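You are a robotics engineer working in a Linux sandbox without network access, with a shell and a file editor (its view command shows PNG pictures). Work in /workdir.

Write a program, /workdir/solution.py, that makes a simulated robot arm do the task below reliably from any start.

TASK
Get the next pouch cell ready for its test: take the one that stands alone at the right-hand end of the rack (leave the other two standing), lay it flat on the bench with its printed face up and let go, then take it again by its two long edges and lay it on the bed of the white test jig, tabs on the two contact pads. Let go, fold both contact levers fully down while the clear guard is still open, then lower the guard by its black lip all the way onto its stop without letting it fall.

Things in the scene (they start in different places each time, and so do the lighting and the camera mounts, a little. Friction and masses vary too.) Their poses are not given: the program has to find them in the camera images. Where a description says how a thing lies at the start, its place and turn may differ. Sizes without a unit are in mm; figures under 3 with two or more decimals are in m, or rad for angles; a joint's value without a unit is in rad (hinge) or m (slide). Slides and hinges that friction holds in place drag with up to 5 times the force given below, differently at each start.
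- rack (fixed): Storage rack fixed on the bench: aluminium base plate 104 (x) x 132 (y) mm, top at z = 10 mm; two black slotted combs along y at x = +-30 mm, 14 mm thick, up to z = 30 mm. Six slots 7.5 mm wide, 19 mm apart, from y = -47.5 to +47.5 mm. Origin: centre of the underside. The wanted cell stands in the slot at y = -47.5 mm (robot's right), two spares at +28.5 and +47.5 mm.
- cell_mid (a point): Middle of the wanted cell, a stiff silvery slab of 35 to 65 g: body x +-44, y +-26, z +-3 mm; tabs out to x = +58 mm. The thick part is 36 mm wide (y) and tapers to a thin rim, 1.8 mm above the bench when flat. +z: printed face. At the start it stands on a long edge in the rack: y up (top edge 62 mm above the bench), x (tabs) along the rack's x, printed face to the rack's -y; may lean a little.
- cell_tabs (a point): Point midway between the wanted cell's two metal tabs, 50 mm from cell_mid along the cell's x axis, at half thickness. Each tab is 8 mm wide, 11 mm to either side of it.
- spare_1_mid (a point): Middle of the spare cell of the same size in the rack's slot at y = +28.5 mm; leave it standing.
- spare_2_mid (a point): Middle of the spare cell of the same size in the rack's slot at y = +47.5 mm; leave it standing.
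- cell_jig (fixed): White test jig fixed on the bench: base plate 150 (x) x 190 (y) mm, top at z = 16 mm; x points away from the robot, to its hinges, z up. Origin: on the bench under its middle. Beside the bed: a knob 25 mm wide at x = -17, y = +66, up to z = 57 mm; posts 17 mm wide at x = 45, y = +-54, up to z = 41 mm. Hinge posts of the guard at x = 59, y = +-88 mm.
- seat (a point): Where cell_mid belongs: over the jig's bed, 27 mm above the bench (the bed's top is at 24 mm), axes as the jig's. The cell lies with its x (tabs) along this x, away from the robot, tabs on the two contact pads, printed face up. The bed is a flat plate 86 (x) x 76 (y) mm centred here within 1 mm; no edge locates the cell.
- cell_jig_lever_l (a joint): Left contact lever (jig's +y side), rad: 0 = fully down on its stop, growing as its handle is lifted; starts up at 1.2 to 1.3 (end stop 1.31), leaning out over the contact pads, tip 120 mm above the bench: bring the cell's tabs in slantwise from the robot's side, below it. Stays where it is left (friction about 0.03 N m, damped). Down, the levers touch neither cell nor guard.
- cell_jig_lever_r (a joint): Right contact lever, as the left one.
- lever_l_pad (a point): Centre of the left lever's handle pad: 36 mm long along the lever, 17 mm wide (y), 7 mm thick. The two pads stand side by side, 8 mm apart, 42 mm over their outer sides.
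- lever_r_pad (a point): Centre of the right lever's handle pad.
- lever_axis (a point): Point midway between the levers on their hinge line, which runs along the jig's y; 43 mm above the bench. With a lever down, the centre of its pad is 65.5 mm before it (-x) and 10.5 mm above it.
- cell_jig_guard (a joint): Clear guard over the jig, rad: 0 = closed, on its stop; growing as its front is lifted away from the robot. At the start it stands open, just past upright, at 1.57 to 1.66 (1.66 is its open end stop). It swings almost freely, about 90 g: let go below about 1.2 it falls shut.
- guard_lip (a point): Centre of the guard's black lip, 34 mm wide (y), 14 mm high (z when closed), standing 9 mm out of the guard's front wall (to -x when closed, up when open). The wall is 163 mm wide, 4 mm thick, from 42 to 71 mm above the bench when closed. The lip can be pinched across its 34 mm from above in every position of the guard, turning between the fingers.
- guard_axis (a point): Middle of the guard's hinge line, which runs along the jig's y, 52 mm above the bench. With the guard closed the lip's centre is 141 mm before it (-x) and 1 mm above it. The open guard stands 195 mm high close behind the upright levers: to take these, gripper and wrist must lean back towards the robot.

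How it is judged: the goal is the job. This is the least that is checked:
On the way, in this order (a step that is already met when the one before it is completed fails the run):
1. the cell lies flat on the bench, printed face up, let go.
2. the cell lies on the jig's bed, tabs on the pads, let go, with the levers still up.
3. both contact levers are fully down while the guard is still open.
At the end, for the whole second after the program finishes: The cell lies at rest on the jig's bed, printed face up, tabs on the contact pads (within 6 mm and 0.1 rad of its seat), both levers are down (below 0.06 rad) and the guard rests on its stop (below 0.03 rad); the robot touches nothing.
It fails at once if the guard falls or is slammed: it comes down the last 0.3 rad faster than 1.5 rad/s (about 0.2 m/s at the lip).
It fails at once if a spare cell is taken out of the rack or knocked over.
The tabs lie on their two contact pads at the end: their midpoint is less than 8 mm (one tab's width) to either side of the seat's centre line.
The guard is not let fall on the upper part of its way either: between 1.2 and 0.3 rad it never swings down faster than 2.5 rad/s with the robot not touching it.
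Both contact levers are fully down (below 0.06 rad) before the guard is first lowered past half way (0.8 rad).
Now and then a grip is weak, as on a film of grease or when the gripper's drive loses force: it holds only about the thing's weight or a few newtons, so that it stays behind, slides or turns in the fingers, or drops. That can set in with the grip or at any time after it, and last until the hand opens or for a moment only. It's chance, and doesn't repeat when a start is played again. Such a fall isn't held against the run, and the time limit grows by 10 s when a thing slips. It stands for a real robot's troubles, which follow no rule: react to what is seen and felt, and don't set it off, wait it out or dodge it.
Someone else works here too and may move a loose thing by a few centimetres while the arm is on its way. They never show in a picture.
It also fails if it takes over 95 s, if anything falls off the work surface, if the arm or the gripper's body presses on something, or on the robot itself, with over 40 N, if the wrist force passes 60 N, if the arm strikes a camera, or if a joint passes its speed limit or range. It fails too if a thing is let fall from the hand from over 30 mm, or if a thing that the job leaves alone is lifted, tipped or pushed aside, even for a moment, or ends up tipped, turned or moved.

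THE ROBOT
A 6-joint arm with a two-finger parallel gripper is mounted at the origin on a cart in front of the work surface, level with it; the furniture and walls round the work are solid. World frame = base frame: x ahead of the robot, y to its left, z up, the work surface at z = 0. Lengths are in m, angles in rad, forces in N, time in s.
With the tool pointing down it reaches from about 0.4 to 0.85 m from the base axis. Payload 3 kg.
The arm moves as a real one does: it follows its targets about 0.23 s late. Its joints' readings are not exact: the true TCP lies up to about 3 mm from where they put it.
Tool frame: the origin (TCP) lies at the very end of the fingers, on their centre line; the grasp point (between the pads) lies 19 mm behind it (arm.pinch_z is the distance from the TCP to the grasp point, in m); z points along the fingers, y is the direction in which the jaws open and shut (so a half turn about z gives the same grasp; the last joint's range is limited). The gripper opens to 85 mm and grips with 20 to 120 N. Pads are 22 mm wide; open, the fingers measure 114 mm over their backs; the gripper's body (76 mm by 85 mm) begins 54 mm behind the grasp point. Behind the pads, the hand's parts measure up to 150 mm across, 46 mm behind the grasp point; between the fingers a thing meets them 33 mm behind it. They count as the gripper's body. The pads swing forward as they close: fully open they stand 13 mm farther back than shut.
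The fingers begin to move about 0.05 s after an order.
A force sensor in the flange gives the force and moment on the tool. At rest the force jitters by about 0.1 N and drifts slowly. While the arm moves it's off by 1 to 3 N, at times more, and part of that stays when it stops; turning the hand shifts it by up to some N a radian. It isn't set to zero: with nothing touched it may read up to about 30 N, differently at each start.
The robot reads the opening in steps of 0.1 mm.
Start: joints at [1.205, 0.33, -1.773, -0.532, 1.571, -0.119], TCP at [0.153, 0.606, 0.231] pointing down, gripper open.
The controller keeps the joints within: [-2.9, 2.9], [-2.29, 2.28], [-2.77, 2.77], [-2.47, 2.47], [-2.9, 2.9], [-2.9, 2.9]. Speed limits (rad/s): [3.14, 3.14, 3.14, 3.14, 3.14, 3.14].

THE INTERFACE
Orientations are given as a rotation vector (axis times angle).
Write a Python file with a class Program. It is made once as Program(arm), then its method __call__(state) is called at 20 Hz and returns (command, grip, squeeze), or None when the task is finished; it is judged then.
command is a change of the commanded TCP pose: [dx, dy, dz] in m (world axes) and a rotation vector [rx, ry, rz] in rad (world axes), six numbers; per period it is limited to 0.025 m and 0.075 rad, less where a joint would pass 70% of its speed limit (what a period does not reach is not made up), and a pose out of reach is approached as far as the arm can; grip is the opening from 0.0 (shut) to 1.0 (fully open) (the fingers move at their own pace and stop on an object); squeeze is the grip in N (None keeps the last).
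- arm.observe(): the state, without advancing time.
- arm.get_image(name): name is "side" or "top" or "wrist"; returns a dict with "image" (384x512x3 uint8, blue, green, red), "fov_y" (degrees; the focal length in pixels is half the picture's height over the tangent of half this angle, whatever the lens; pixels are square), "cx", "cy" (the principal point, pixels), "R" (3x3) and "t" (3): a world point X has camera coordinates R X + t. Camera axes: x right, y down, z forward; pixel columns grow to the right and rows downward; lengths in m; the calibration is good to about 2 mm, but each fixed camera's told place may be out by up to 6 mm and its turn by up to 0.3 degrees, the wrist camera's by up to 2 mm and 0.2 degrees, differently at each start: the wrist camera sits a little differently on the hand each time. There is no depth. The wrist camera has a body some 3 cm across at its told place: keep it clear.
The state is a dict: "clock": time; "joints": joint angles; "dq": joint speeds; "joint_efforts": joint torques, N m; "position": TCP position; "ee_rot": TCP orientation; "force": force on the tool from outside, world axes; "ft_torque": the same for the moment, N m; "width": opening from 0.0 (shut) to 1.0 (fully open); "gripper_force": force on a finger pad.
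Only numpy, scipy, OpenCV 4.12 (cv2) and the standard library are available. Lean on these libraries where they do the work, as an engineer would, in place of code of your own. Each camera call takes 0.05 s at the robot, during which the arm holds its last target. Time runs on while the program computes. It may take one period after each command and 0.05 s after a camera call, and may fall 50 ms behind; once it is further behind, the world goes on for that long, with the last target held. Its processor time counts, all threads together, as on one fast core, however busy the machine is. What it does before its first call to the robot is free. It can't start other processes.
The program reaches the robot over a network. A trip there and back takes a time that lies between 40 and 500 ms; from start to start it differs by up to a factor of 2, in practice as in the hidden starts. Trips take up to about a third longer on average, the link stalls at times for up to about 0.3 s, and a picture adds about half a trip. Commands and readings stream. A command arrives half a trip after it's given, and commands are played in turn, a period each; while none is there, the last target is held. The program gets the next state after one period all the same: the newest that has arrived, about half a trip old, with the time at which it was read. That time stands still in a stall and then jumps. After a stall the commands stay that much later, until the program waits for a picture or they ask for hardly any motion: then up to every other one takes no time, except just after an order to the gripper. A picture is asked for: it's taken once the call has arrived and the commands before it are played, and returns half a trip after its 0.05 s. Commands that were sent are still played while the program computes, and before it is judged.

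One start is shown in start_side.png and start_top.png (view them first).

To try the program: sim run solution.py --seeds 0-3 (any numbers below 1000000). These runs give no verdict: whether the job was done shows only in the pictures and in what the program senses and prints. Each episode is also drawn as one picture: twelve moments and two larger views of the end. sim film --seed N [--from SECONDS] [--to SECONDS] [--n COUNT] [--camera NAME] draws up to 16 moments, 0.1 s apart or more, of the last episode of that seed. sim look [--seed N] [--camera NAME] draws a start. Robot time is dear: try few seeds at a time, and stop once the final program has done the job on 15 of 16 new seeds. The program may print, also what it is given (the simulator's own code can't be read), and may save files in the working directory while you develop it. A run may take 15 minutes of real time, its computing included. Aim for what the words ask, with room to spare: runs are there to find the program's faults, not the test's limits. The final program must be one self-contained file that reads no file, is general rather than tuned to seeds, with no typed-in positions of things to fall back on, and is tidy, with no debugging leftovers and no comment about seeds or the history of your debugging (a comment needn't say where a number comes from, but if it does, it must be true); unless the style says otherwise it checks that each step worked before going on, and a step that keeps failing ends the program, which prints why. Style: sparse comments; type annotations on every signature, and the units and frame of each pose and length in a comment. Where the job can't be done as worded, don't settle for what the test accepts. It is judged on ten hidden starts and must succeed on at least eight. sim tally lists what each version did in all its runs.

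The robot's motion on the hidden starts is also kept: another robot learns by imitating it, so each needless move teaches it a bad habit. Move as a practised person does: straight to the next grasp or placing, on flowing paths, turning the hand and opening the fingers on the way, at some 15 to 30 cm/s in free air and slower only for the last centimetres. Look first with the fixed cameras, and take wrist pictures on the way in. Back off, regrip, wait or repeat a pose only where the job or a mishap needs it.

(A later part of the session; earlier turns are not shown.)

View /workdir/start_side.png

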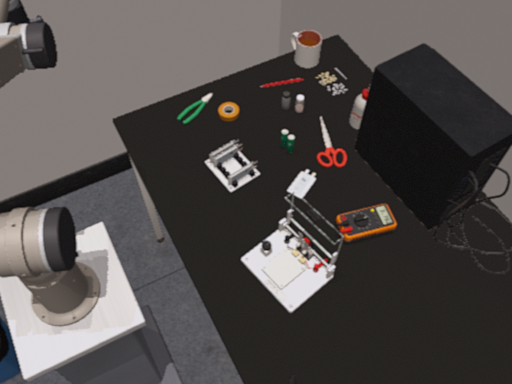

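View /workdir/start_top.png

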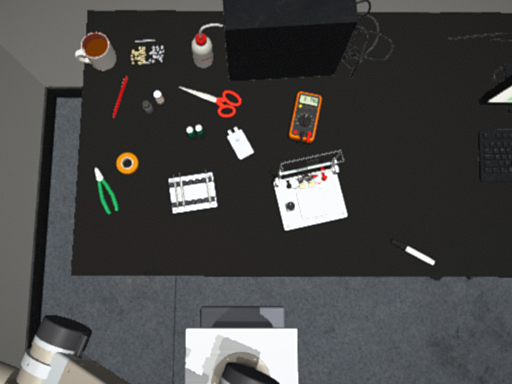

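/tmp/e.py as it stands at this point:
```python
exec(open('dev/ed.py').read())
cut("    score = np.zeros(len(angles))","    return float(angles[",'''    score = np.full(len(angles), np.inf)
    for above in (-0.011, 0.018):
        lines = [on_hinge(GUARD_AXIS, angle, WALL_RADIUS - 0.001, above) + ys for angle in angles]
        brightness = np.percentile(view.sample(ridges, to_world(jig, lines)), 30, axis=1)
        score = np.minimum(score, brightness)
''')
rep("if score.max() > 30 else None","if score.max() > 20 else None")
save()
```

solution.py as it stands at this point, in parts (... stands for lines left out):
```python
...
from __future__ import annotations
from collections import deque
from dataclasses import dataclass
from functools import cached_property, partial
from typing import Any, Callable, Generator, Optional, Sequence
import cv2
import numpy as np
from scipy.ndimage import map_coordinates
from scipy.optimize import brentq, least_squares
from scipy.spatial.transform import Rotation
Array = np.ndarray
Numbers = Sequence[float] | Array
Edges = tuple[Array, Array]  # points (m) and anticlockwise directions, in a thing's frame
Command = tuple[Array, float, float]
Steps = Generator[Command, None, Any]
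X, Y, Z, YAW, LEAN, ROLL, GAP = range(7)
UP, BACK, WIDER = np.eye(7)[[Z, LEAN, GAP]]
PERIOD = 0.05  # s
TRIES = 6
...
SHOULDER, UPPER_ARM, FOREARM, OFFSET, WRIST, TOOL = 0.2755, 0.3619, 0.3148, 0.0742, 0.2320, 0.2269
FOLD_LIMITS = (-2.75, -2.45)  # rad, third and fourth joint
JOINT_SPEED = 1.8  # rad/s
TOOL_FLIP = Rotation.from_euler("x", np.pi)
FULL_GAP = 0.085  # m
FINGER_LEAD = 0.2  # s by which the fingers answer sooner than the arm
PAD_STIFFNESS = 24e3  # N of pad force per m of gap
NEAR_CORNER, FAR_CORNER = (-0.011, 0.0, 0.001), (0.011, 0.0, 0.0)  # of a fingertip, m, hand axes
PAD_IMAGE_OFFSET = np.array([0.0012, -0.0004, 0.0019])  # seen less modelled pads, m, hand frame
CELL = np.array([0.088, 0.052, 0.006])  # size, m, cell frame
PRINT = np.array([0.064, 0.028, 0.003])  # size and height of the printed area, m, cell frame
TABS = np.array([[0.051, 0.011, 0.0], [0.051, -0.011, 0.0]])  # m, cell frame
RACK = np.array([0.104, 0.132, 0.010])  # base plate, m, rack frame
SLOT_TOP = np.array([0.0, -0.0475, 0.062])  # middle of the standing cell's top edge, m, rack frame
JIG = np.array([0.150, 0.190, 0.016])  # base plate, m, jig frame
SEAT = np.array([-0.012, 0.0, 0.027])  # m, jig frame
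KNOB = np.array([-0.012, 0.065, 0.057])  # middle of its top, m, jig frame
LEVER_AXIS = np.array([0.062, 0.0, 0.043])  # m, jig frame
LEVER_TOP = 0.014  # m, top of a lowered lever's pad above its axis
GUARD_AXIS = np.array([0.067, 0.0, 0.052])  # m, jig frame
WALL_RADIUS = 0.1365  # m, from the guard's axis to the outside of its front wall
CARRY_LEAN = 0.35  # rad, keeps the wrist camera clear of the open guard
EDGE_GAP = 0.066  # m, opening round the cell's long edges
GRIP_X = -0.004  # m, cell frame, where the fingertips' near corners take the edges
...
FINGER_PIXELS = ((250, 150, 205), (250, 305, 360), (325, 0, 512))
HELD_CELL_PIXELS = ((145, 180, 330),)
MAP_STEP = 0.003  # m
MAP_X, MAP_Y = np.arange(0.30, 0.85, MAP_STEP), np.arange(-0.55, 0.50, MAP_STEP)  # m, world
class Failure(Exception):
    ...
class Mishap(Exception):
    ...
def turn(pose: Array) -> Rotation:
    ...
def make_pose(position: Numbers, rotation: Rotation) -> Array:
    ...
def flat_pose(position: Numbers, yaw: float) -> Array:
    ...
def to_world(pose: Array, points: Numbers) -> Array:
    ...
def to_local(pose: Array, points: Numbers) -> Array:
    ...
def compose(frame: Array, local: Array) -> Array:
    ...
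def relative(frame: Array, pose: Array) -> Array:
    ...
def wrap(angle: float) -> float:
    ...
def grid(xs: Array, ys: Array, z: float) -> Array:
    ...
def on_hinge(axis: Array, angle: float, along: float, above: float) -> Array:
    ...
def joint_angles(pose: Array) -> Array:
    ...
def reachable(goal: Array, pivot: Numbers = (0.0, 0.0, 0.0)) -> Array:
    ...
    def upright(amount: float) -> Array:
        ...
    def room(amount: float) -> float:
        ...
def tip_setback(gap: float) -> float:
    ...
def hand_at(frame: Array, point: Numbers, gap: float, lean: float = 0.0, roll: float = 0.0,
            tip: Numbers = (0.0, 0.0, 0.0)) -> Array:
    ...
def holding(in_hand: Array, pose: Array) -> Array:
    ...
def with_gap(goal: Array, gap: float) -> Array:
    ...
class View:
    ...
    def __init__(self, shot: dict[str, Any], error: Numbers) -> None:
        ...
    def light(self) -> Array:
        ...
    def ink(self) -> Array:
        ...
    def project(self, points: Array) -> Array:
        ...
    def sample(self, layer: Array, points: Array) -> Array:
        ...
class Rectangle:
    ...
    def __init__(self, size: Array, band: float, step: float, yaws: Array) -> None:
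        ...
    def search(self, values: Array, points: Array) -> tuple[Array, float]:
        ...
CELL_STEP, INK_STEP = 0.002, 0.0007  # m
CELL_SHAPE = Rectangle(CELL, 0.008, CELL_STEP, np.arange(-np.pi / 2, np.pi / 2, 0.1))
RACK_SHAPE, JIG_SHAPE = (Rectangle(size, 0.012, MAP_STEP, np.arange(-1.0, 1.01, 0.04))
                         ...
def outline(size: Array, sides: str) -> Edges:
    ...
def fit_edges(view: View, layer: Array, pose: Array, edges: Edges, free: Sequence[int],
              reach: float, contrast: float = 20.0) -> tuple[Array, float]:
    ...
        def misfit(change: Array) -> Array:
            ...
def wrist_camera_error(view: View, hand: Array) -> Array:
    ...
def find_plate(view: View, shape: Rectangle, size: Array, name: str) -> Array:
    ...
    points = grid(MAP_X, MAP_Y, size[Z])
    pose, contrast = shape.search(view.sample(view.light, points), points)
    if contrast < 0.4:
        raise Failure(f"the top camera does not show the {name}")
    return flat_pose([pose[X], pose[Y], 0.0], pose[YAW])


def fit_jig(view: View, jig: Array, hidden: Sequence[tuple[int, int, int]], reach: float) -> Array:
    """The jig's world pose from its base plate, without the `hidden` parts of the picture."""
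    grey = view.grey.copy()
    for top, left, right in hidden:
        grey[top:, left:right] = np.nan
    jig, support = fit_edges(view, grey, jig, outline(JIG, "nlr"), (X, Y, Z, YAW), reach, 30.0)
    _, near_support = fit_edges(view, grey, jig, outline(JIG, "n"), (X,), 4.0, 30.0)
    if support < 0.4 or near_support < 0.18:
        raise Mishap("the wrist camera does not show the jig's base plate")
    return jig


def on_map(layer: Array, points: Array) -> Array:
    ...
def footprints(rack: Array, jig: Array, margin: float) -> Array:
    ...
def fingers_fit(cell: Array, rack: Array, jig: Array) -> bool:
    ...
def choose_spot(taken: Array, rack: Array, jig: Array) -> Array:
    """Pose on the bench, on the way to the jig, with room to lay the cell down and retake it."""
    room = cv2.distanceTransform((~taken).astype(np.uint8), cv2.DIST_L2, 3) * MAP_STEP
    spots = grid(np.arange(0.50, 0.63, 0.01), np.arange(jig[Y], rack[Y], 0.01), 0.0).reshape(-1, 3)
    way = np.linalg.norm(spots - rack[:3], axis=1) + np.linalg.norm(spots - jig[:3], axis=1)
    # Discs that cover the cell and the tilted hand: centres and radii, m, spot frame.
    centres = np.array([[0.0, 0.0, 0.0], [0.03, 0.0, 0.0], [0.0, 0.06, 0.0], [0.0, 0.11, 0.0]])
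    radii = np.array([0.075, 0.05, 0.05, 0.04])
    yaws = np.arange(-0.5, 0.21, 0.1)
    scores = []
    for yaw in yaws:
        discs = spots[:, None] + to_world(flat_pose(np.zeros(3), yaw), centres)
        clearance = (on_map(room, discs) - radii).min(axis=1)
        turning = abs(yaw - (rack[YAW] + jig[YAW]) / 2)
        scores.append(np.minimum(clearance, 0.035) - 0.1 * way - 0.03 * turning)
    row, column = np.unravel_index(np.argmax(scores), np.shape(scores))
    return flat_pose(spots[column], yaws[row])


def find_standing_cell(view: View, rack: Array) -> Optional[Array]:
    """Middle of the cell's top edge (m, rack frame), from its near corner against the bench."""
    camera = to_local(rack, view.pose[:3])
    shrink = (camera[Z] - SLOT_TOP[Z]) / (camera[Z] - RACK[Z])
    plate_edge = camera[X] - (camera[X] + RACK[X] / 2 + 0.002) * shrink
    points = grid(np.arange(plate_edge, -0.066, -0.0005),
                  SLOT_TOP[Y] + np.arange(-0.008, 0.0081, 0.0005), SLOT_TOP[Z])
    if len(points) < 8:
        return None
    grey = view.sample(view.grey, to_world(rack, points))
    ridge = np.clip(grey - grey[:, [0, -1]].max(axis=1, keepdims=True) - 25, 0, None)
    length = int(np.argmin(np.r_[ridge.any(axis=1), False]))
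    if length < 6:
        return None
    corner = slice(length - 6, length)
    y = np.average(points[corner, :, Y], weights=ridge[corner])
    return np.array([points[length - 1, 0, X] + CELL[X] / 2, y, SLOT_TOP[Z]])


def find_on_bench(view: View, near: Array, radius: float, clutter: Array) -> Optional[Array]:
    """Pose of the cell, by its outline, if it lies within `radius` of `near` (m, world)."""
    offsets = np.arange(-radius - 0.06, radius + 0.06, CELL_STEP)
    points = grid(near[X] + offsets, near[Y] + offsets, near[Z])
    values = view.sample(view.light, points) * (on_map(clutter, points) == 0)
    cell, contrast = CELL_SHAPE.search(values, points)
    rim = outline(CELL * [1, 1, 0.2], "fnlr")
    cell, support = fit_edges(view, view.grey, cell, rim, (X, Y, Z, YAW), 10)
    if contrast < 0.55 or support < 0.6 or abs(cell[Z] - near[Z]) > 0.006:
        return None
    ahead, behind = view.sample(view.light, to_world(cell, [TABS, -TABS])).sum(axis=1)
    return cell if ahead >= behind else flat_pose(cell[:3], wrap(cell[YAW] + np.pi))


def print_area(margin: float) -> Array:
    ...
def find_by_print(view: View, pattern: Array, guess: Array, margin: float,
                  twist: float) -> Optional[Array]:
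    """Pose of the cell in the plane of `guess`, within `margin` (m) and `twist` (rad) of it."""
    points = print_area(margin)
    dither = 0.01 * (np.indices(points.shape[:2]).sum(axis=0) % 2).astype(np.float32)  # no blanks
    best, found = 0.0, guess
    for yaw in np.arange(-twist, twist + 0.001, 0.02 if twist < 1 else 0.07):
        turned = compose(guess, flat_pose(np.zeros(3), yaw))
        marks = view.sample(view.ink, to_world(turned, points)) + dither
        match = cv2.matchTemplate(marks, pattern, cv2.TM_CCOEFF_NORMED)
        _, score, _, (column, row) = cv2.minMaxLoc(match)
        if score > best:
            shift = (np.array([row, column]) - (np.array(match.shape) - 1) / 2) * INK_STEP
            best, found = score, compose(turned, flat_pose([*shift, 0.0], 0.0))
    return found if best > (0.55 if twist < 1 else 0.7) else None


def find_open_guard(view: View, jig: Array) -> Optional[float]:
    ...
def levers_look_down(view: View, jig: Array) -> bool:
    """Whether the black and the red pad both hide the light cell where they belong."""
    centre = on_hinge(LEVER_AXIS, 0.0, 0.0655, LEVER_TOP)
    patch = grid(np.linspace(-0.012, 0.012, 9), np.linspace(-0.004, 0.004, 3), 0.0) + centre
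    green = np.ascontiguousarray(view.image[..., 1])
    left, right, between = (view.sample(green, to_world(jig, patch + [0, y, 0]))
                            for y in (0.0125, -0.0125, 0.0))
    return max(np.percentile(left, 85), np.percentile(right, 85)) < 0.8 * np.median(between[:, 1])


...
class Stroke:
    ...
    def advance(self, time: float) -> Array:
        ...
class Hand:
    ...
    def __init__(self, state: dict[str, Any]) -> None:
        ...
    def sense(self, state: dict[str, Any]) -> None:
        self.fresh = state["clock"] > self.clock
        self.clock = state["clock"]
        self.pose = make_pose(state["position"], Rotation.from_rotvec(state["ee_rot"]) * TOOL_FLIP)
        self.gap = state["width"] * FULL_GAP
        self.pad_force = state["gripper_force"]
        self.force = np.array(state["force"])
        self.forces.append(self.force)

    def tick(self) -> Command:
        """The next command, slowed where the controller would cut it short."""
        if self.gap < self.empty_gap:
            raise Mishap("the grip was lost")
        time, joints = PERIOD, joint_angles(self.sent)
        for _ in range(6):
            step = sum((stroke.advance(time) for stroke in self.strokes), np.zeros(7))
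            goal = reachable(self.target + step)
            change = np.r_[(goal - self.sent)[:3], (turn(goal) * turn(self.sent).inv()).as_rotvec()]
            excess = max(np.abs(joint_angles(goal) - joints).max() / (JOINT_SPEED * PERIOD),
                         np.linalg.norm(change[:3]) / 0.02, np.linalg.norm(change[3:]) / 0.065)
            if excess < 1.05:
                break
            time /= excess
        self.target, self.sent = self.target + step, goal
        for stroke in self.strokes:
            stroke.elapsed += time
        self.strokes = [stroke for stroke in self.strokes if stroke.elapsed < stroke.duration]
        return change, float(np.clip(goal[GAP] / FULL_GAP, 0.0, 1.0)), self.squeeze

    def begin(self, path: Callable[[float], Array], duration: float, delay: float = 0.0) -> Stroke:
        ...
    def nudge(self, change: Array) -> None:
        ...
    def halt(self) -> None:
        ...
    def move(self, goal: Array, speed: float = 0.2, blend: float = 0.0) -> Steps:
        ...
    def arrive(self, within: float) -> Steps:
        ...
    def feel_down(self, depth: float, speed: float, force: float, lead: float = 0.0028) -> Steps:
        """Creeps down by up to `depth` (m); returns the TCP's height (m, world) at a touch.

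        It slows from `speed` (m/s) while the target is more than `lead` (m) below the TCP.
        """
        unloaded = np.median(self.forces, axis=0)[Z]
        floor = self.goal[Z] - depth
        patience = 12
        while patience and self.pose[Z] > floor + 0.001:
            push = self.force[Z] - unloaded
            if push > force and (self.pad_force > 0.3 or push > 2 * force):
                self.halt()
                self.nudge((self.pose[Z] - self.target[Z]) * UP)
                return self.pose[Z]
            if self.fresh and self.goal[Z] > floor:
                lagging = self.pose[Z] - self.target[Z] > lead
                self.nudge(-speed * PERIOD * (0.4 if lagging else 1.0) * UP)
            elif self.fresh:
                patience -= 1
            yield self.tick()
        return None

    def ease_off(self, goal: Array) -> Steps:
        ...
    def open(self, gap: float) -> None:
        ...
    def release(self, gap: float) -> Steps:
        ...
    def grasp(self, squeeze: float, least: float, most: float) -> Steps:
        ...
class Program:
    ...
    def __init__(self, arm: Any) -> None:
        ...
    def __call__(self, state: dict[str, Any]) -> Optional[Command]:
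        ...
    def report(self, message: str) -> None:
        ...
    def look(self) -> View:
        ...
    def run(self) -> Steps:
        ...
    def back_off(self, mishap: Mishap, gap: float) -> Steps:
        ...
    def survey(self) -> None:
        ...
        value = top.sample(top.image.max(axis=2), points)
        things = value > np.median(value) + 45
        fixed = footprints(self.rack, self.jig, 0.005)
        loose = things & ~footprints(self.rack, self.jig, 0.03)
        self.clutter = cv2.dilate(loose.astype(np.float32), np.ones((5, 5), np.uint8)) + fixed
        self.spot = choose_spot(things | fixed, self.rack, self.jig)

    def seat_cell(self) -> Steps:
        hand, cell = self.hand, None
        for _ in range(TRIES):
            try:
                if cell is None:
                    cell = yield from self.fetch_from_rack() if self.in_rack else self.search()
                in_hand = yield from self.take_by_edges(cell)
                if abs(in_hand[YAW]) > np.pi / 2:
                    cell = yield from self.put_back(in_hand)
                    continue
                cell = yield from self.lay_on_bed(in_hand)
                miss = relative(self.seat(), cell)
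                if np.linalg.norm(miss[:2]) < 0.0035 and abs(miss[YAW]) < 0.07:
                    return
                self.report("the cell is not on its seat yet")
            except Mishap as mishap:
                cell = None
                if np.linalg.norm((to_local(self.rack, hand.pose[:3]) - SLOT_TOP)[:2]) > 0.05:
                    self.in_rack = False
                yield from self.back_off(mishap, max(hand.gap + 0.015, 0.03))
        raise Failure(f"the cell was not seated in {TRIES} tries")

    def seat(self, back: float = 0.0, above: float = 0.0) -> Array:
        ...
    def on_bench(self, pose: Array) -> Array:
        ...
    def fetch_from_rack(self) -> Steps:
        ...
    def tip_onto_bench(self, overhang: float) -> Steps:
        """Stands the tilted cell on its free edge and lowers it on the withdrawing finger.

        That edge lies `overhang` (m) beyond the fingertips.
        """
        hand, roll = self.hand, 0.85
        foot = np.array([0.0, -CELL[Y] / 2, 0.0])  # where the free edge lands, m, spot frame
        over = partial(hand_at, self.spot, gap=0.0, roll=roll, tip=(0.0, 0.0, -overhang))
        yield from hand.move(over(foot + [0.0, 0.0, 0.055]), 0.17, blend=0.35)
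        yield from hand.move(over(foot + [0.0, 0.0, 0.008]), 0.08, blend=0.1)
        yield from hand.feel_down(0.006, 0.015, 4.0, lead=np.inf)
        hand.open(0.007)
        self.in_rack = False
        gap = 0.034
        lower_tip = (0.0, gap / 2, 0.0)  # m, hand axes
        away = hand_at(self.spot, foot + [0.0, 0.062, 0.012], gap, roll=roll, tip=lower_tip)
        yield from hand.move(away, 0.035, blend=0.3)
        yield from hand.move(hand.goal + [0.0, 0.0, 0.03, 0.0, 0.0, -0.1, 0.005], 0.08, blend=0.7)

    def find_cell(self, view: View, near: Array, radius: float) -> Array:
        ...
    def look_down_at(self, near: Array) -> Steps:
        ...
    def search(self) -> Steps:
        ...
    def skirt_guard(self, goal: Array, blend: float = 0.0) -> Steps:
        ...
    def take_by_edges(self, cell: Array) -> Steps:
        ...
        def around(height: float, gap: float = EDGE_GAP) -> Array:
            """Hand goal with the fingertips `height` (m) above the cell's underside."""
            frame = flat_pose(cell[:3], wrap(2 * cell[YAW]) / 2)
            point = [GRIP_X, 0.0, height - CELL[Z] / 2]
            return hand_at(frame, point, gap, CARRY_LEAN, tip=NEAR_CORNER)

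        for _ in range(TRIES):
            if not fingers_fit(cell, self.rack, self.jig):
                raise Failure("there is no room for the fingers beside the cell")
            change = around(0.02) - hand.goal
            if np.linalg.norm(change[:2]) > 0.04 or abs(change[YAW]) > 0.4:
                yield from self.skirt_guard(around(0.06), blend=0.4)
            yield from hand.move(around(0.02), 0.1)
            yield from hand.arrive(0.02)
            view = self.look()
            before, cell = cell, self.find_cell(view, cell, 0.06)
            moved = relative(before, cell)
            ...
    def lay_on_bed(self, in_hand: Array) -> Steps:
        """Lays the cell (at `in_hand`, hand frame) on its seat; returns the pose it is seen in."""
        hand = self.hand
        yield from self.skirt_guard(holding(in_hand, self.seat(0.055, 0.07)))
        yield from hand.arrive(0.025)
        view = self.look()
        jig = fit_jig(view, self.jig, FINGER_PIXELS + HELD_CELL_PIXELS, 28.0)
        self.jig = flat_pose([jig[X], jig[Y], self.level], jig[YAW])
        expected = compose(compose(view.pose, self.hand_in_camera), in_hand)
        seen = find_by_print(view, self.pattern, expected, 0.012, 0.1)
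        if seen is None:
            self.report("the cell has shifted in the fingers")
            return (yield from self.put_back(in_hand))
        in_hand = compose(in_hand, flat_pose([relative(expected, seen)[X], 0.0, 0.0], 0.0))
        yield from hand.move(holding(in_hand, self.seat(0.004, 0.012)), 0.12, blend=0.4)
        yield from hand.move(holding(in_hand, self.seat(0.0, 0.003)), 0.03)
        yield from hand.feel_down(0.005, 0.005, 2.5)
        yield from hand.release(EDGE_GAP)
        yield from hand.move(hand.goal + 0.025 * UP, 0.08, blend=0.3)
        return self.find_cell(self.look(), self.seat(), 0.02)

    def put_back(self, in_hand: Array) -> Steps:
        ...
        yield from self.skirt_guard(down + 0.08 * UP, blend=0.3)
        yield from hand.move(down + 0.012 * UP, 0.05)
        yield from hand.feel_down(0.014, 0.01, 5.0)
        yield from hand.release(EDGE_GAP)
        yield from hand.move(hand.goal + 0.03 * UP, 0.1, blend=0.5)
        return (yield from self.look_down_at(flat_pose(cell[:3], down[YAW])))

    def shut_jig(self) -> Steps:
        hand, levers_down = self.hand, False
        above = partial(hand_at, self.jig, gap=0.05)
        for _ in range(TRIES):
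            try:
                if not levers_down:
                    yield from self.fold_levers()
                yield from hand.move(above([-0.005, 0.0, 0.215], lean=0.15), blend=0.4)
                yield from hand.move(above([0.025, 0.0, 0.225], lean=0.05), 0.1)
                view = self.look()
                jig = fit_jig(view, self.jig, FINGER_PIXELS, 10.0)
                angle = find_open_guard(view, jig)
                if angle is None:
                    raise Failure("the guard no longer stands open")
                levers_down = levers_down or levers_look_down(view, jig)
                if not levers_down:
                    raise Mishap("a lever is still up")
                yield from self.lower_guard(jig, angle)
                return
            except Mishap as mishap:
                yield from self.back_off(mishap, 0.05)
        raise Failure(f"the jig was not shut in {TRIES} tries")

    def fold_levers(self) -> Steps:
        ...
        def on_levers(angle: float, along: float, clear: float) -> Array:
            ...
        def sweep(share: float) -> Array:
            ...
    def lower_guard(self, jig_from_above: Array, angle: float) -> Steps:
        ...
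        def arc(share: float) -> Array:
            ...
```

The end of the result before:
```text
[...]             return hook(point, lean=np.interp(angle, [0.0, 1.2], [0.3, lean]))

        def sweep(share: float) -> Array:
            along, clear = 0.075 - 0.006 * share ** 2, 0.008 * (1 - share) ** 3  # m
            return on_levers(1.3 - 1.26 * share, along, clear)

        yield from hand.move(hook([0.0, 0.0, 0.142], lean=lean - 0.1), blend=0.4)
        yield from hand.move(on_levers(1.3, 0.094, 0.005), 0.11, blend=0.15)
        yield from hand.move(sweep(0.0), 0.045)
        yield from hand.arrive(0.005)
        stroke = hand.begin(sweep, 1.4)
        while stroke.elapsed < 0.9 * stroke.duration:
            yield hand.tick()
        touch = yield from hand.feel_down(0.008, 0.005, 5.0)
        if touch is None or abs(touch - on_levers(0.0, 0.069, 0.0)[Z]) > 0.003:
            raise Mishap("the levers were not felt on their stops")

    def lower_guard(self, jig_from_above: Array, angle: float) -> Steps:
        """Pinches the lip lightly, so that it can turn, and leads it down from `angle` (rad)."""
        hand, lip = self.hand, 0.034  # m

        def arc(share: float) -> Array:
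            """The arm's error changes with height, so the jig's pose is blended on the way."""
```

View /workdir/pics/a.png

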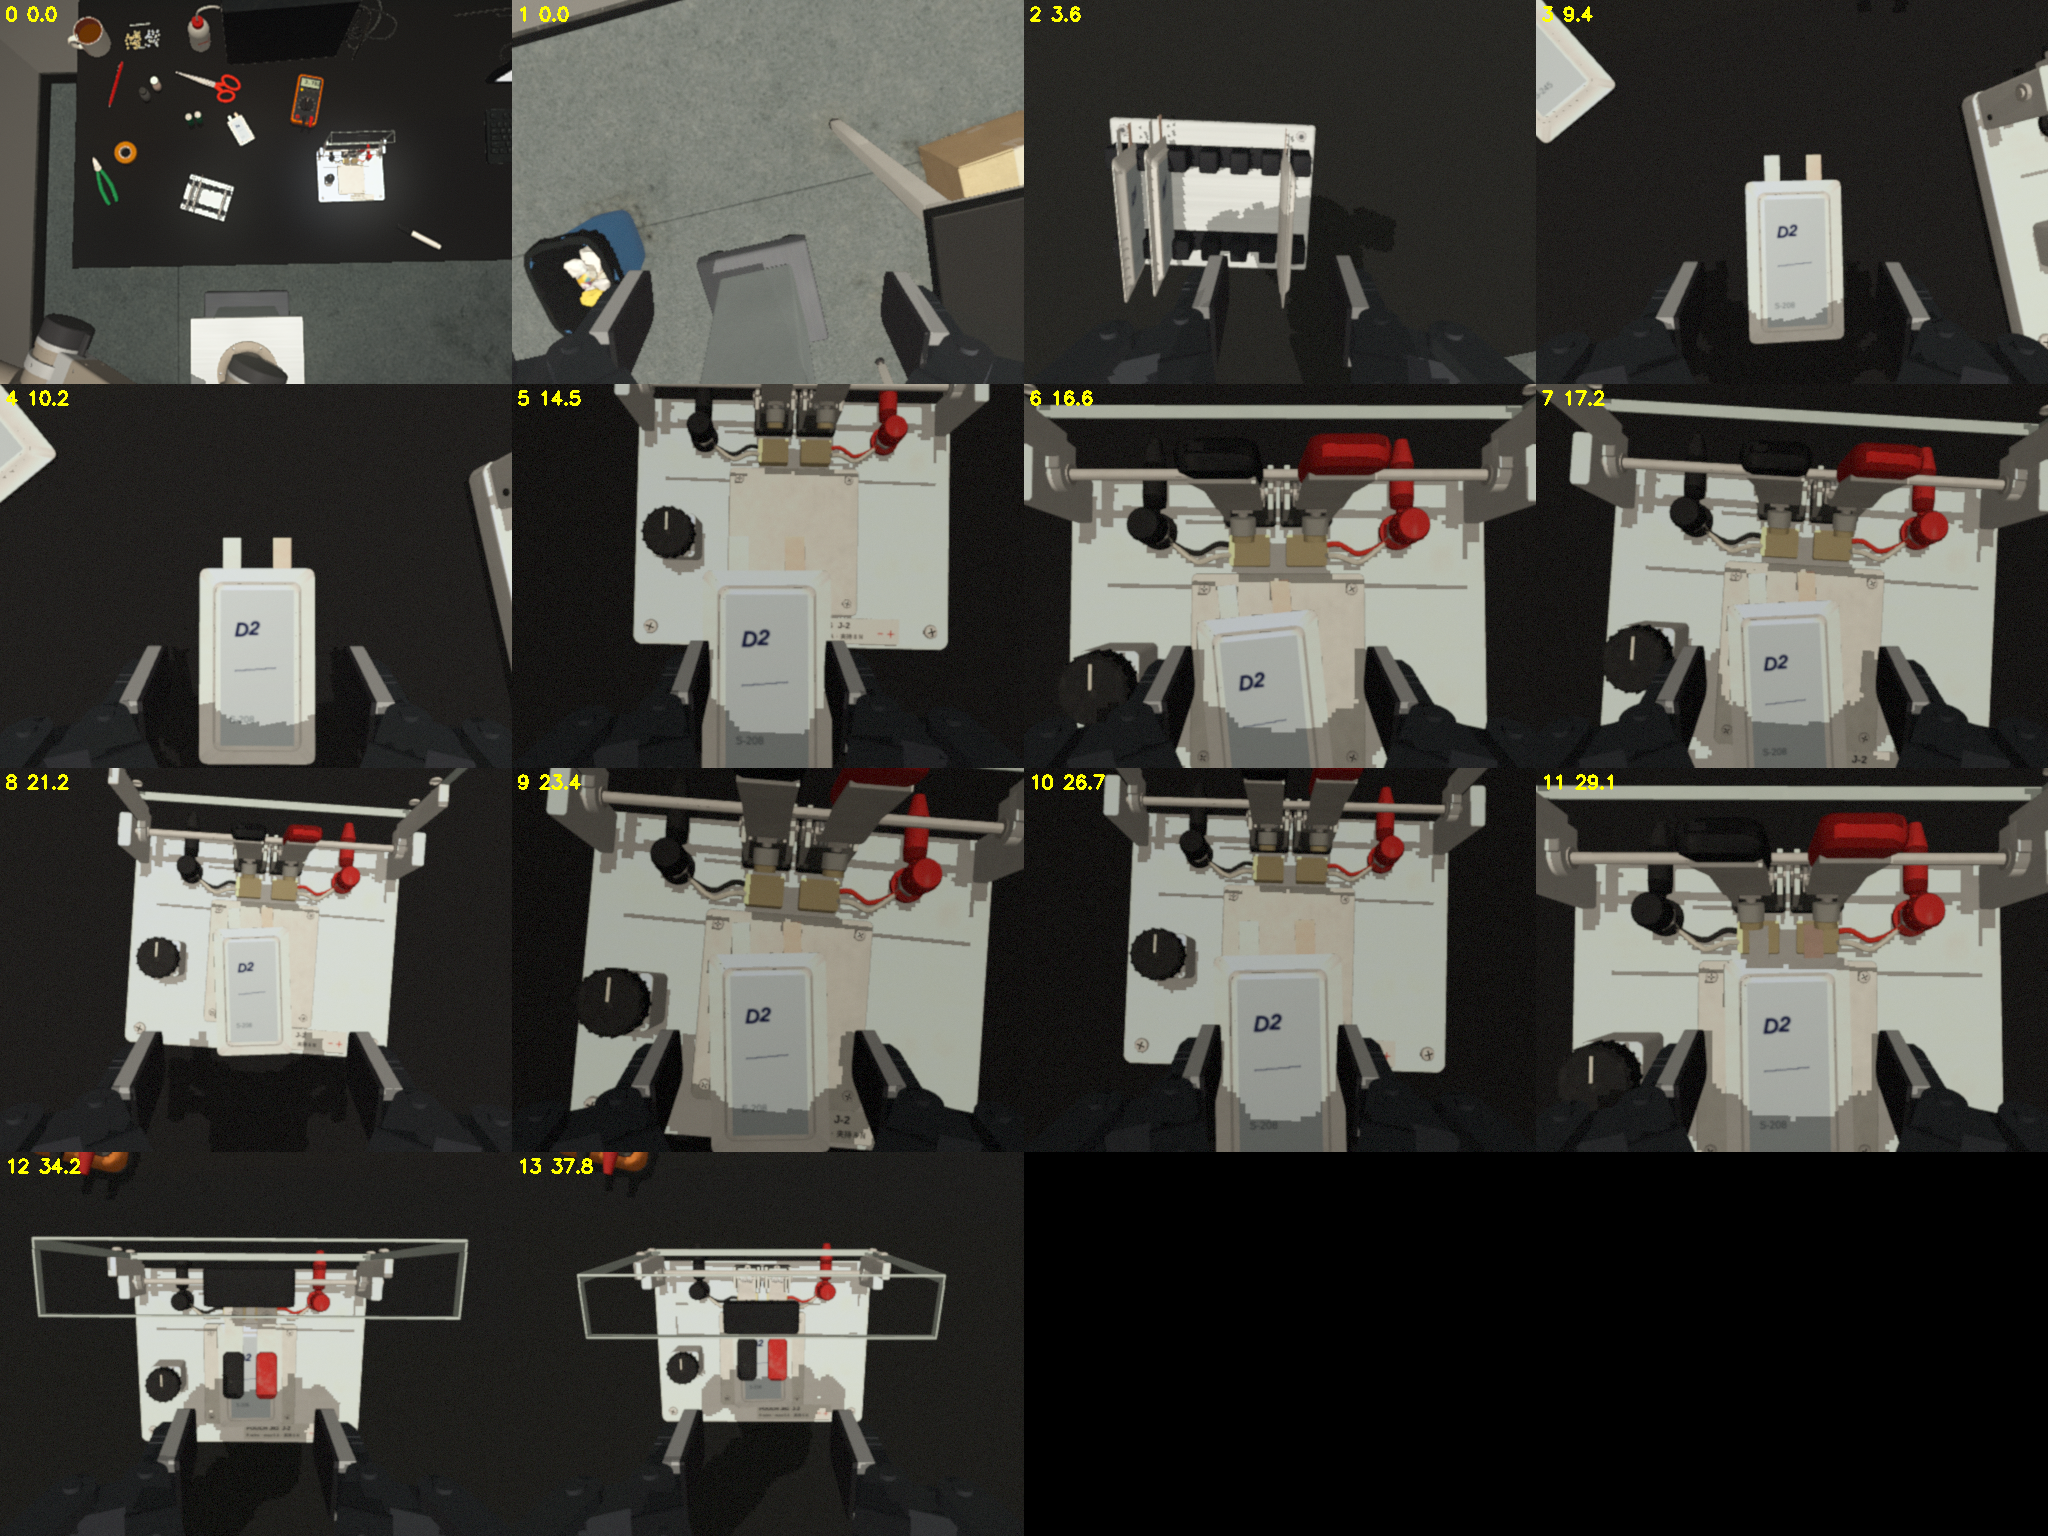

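```bash
cd /workdir && cat > /tmp/e.py <<'E'
exec(open('dev/ed.py').read())
rep('''def fit_jig(view: View, jig: Array, hidden: Sequence[tuple[int, int, int]], reach: float) -> Array:''',
'''def fit_jig(view: View, jig: Array, hidden: Sequence[tuple[int, int, int]],
            reach: float) -> Optional[Array]:''')
rep('''    if support < 0.4 or near_support < 0.18:
        raise Mishap("the wrist camera does not show the jig's base plate")
    return jig
''','''    return jig if support >= 0.4 and near_support >= 0.18 else None
''')
cut('''        yield from self.skirt_guard(holding(in_hand, self.seat(0.055, 0.07)))''','''        self.jig = flat_pose([jig[X]''','''        for back, above in ((0.055, 0.07), (0.045, 0.085), (0.07, 0.06)):
            yield from self.skirt_guard(holding(in_hand, self.seat(back, above)))
            yield from hand.arrive(0.025)
            view = self.look()
            jig = fit_jig(view, self.jig, FINGER_PIXELS + HELD_CELL_PIXELS, 28.0)
            if jig is not None:
                break
            self.report("the jig's base plate was not made out")
        else:
            raise Failure("the wrist camera does not show the jig")
''')
rep('''                angle = find_open_guard(view, jig)
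''','''                if jig is None:
                    raise Mishap("the jig's base plate was not made out")
                angle = find_open_guard(view, jig)
''')
rep('''            change = np.r_[(goal - self.sent)[:3], (turn(goal) * turn(self.sent).inv()).as_rotvec()]
''','''            spin = (turn(goal) * turn(self.sent).inv()).as_rotvec()
            change = np.r_[goal[:3] - self.sent[:3], spin]  # m and rad, world
''')
rep("np.linalg.norm(change[3:]) / 0.065","np.linalg.norm(spin) / 0.065")
rep('''        self.pose = make_pose(state["position"], Rotation.from_rotvec(state["ee_rot"]) * TOOL_FLIP)
        self.gap = state["width"] * FULL_GAP
''','''        rotation = Rotation.from_rotvec(state["ee_rot"]) * TOOL_FLIP
        self.pose = make_pose(state["position"], rotation)  # of the hand, world
        self.gap = state["width"] * FULL_GAP  # m
''')
rep('''self.force = np.array(state["force"])''','''self.force = np.array(state["force"])  # N, world''')
rep('''        gap = 0.034
''','''        gap = 0.034  # m
''')
rep("floor = self.goal[Z] - depth","floor = self.goal[Z] - depth  # m, world")
rep("point = [GRIP_X, 0.0, height - CELL[Z] / 2]","point = [GRIP_X, 0.0, height - CELL[Z] / 2]  # m, cell frame")
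rep("miss = relative(self.seat(), cell)","miss = relative(self.seat(), cell)  # pose, seat frame")
rep("moved = relative(before, cell)","moved = relative(before, cell)  # pose, cell frame")
rep("    camera = to_local(rack, view.pose[:3])","    camera = to_local(rack, view.pose[:3])  # m, rack frame")
rep("centre = on_hinge(LEVER_AXIS, 0.0, 0.0655, LEVER_TOP)","centre = on_hinge(LEVER_AXIS, 0.0, 0.0655, LEVER_TOP)  # m, jig frame")
rep('''"""Pose on the bench, on the way to the jig, with room to lay the cell down and retake it."""''','''"""World pose on the way to the jig with room to lay the cell down and retake it."""''')
rep('''"""Pose of the cell, by its outline, if it lies within `radius` of `near` (m, world)."""''','''"""World pose of the cell, by its outline, if it lies within `radius` (m) of the pose `near`."""''')
rep('''"""Pose of the cell in the plane of `guess`, within `margin` (m) and `twist` (rad) of it."""''','''"""World pose of the cell in the plane of `guess`, within `margin` (m) and `twist` (rad)."""''')
rep('''    def shut_jig(self) -> Steps:
''','''    def shut_jig(self) -> Steps:
        """Folds the levers, checks them from above and lowers the guard."""
''')
rep('''    def seat_cell(self) -> Steps:
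''','''    def seat_cell(self) -> Steps:
        """Brings the cell to its seat, from wherever a mishap has left it."""
''')
save()
E
python3 /tmp/e.py; awk 'length>100{print FNR": "length}' solution.py; python3 -m pyflakes solution.py; grep -n lambda solution.py; python3 dev/dry.py 3 0 | cut -c1-100; sim run solution.py --seeds 100-103
```

```text
[ 0.54  0.2  -0.65] [ 0.44 -0.18  0.  ] [ 0.56  0.02 -0.5 ] q34 [-2.75 -2.45] v1.89 t23 link/wall 1@
[0.58 0.21 0.48] [ 0.42 -0.26  0.24] [ 0.51 -0.01  0.2 ] q34 [-2.75 -2.37] v1.88 t23 link/wall 4@14.
[0.5 0.2 0.7] [ 0.42 -0.17 -0.05] [ 0.56  0.02 -0.4 ] q34 [-2.75 -2.45] v1.87 t23 link/wall 0@15.2 k
[ 0.42  0.2  -0.7 ] [ 0.42 -0.17  0.35] [ 0.54  0.06 -0.2 ] q34 [-2.75 -2.45] v1.89 t23 link/wall 4@
[0.58 0.2  0.75] [ 0.59 -0.17  0.35] [0.5  0.01 0.2 ] q34 [-2.52 -2.3 ] v1.78 t22 link/wall 4@14.0 k
[0.39 0.22 0.75] [ 0.59 -0.17 -0.1 ] [0.57 0.12 0.2 ] q34 [-2.48 -2.11] v1.81 t22 link/wall 4@13.8 k
[0.5 0.2 0. ] [ 0.5  -0.17  0.  ] [ 0.56  0.03 -0.5 ] q34 [-2.68 -2.34] v1.88 t22 link/wall 4@14.2 k
seed 100: ran (33.41 s, 0.27 s of it while the program computed)
  peaks (forces smoothed over 0.04 s; joint_speed as a share of its limit): {'wrist_N': 26.26, 'joint_speed': 0.55}
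  printed:
    5.7 s: the grip was lost
    32.0 s: done
seed 101: ran (31.94 s, 0.23 s of it while the program computed)
  peaks (forces smoothed over 0.04 s; joint_speed as a share of its limit): {'wrist_N': 20.38, 'joint_speed': 0.52}
  printed:
    30.6 s: done
seed 102: ran (37.43 s, 0.23 s of it while the program computed)
  peaks (forces smoothed over 0.04 s; joint_speed as a share of its limit): {'wrist_N': 20.5, 'joint_speed': 0.53}
  printed:
    13.5 s: the grip was lost
    36.0 s: done
seed 103: ran (31.44 s, 0.34 s of it while the program computed)
  peaks (forces smoothed over 0.04 s; joint_speed as a share of its limit): {'wrist_N': 16.71, 'joint_speed': 0.56}
  printed:
    30.1 s: done
seed 100 drawn, picture: /workdir/pics/film_43_100.png
seed 101 drawn, picture: /workdir/pics/film_43_101.png
seed 102 drawn, picture: /workdir/pics/film_43_102.png
seed 103 drawn, picture: /workdir/pics/film_43_103.png
4 run
```

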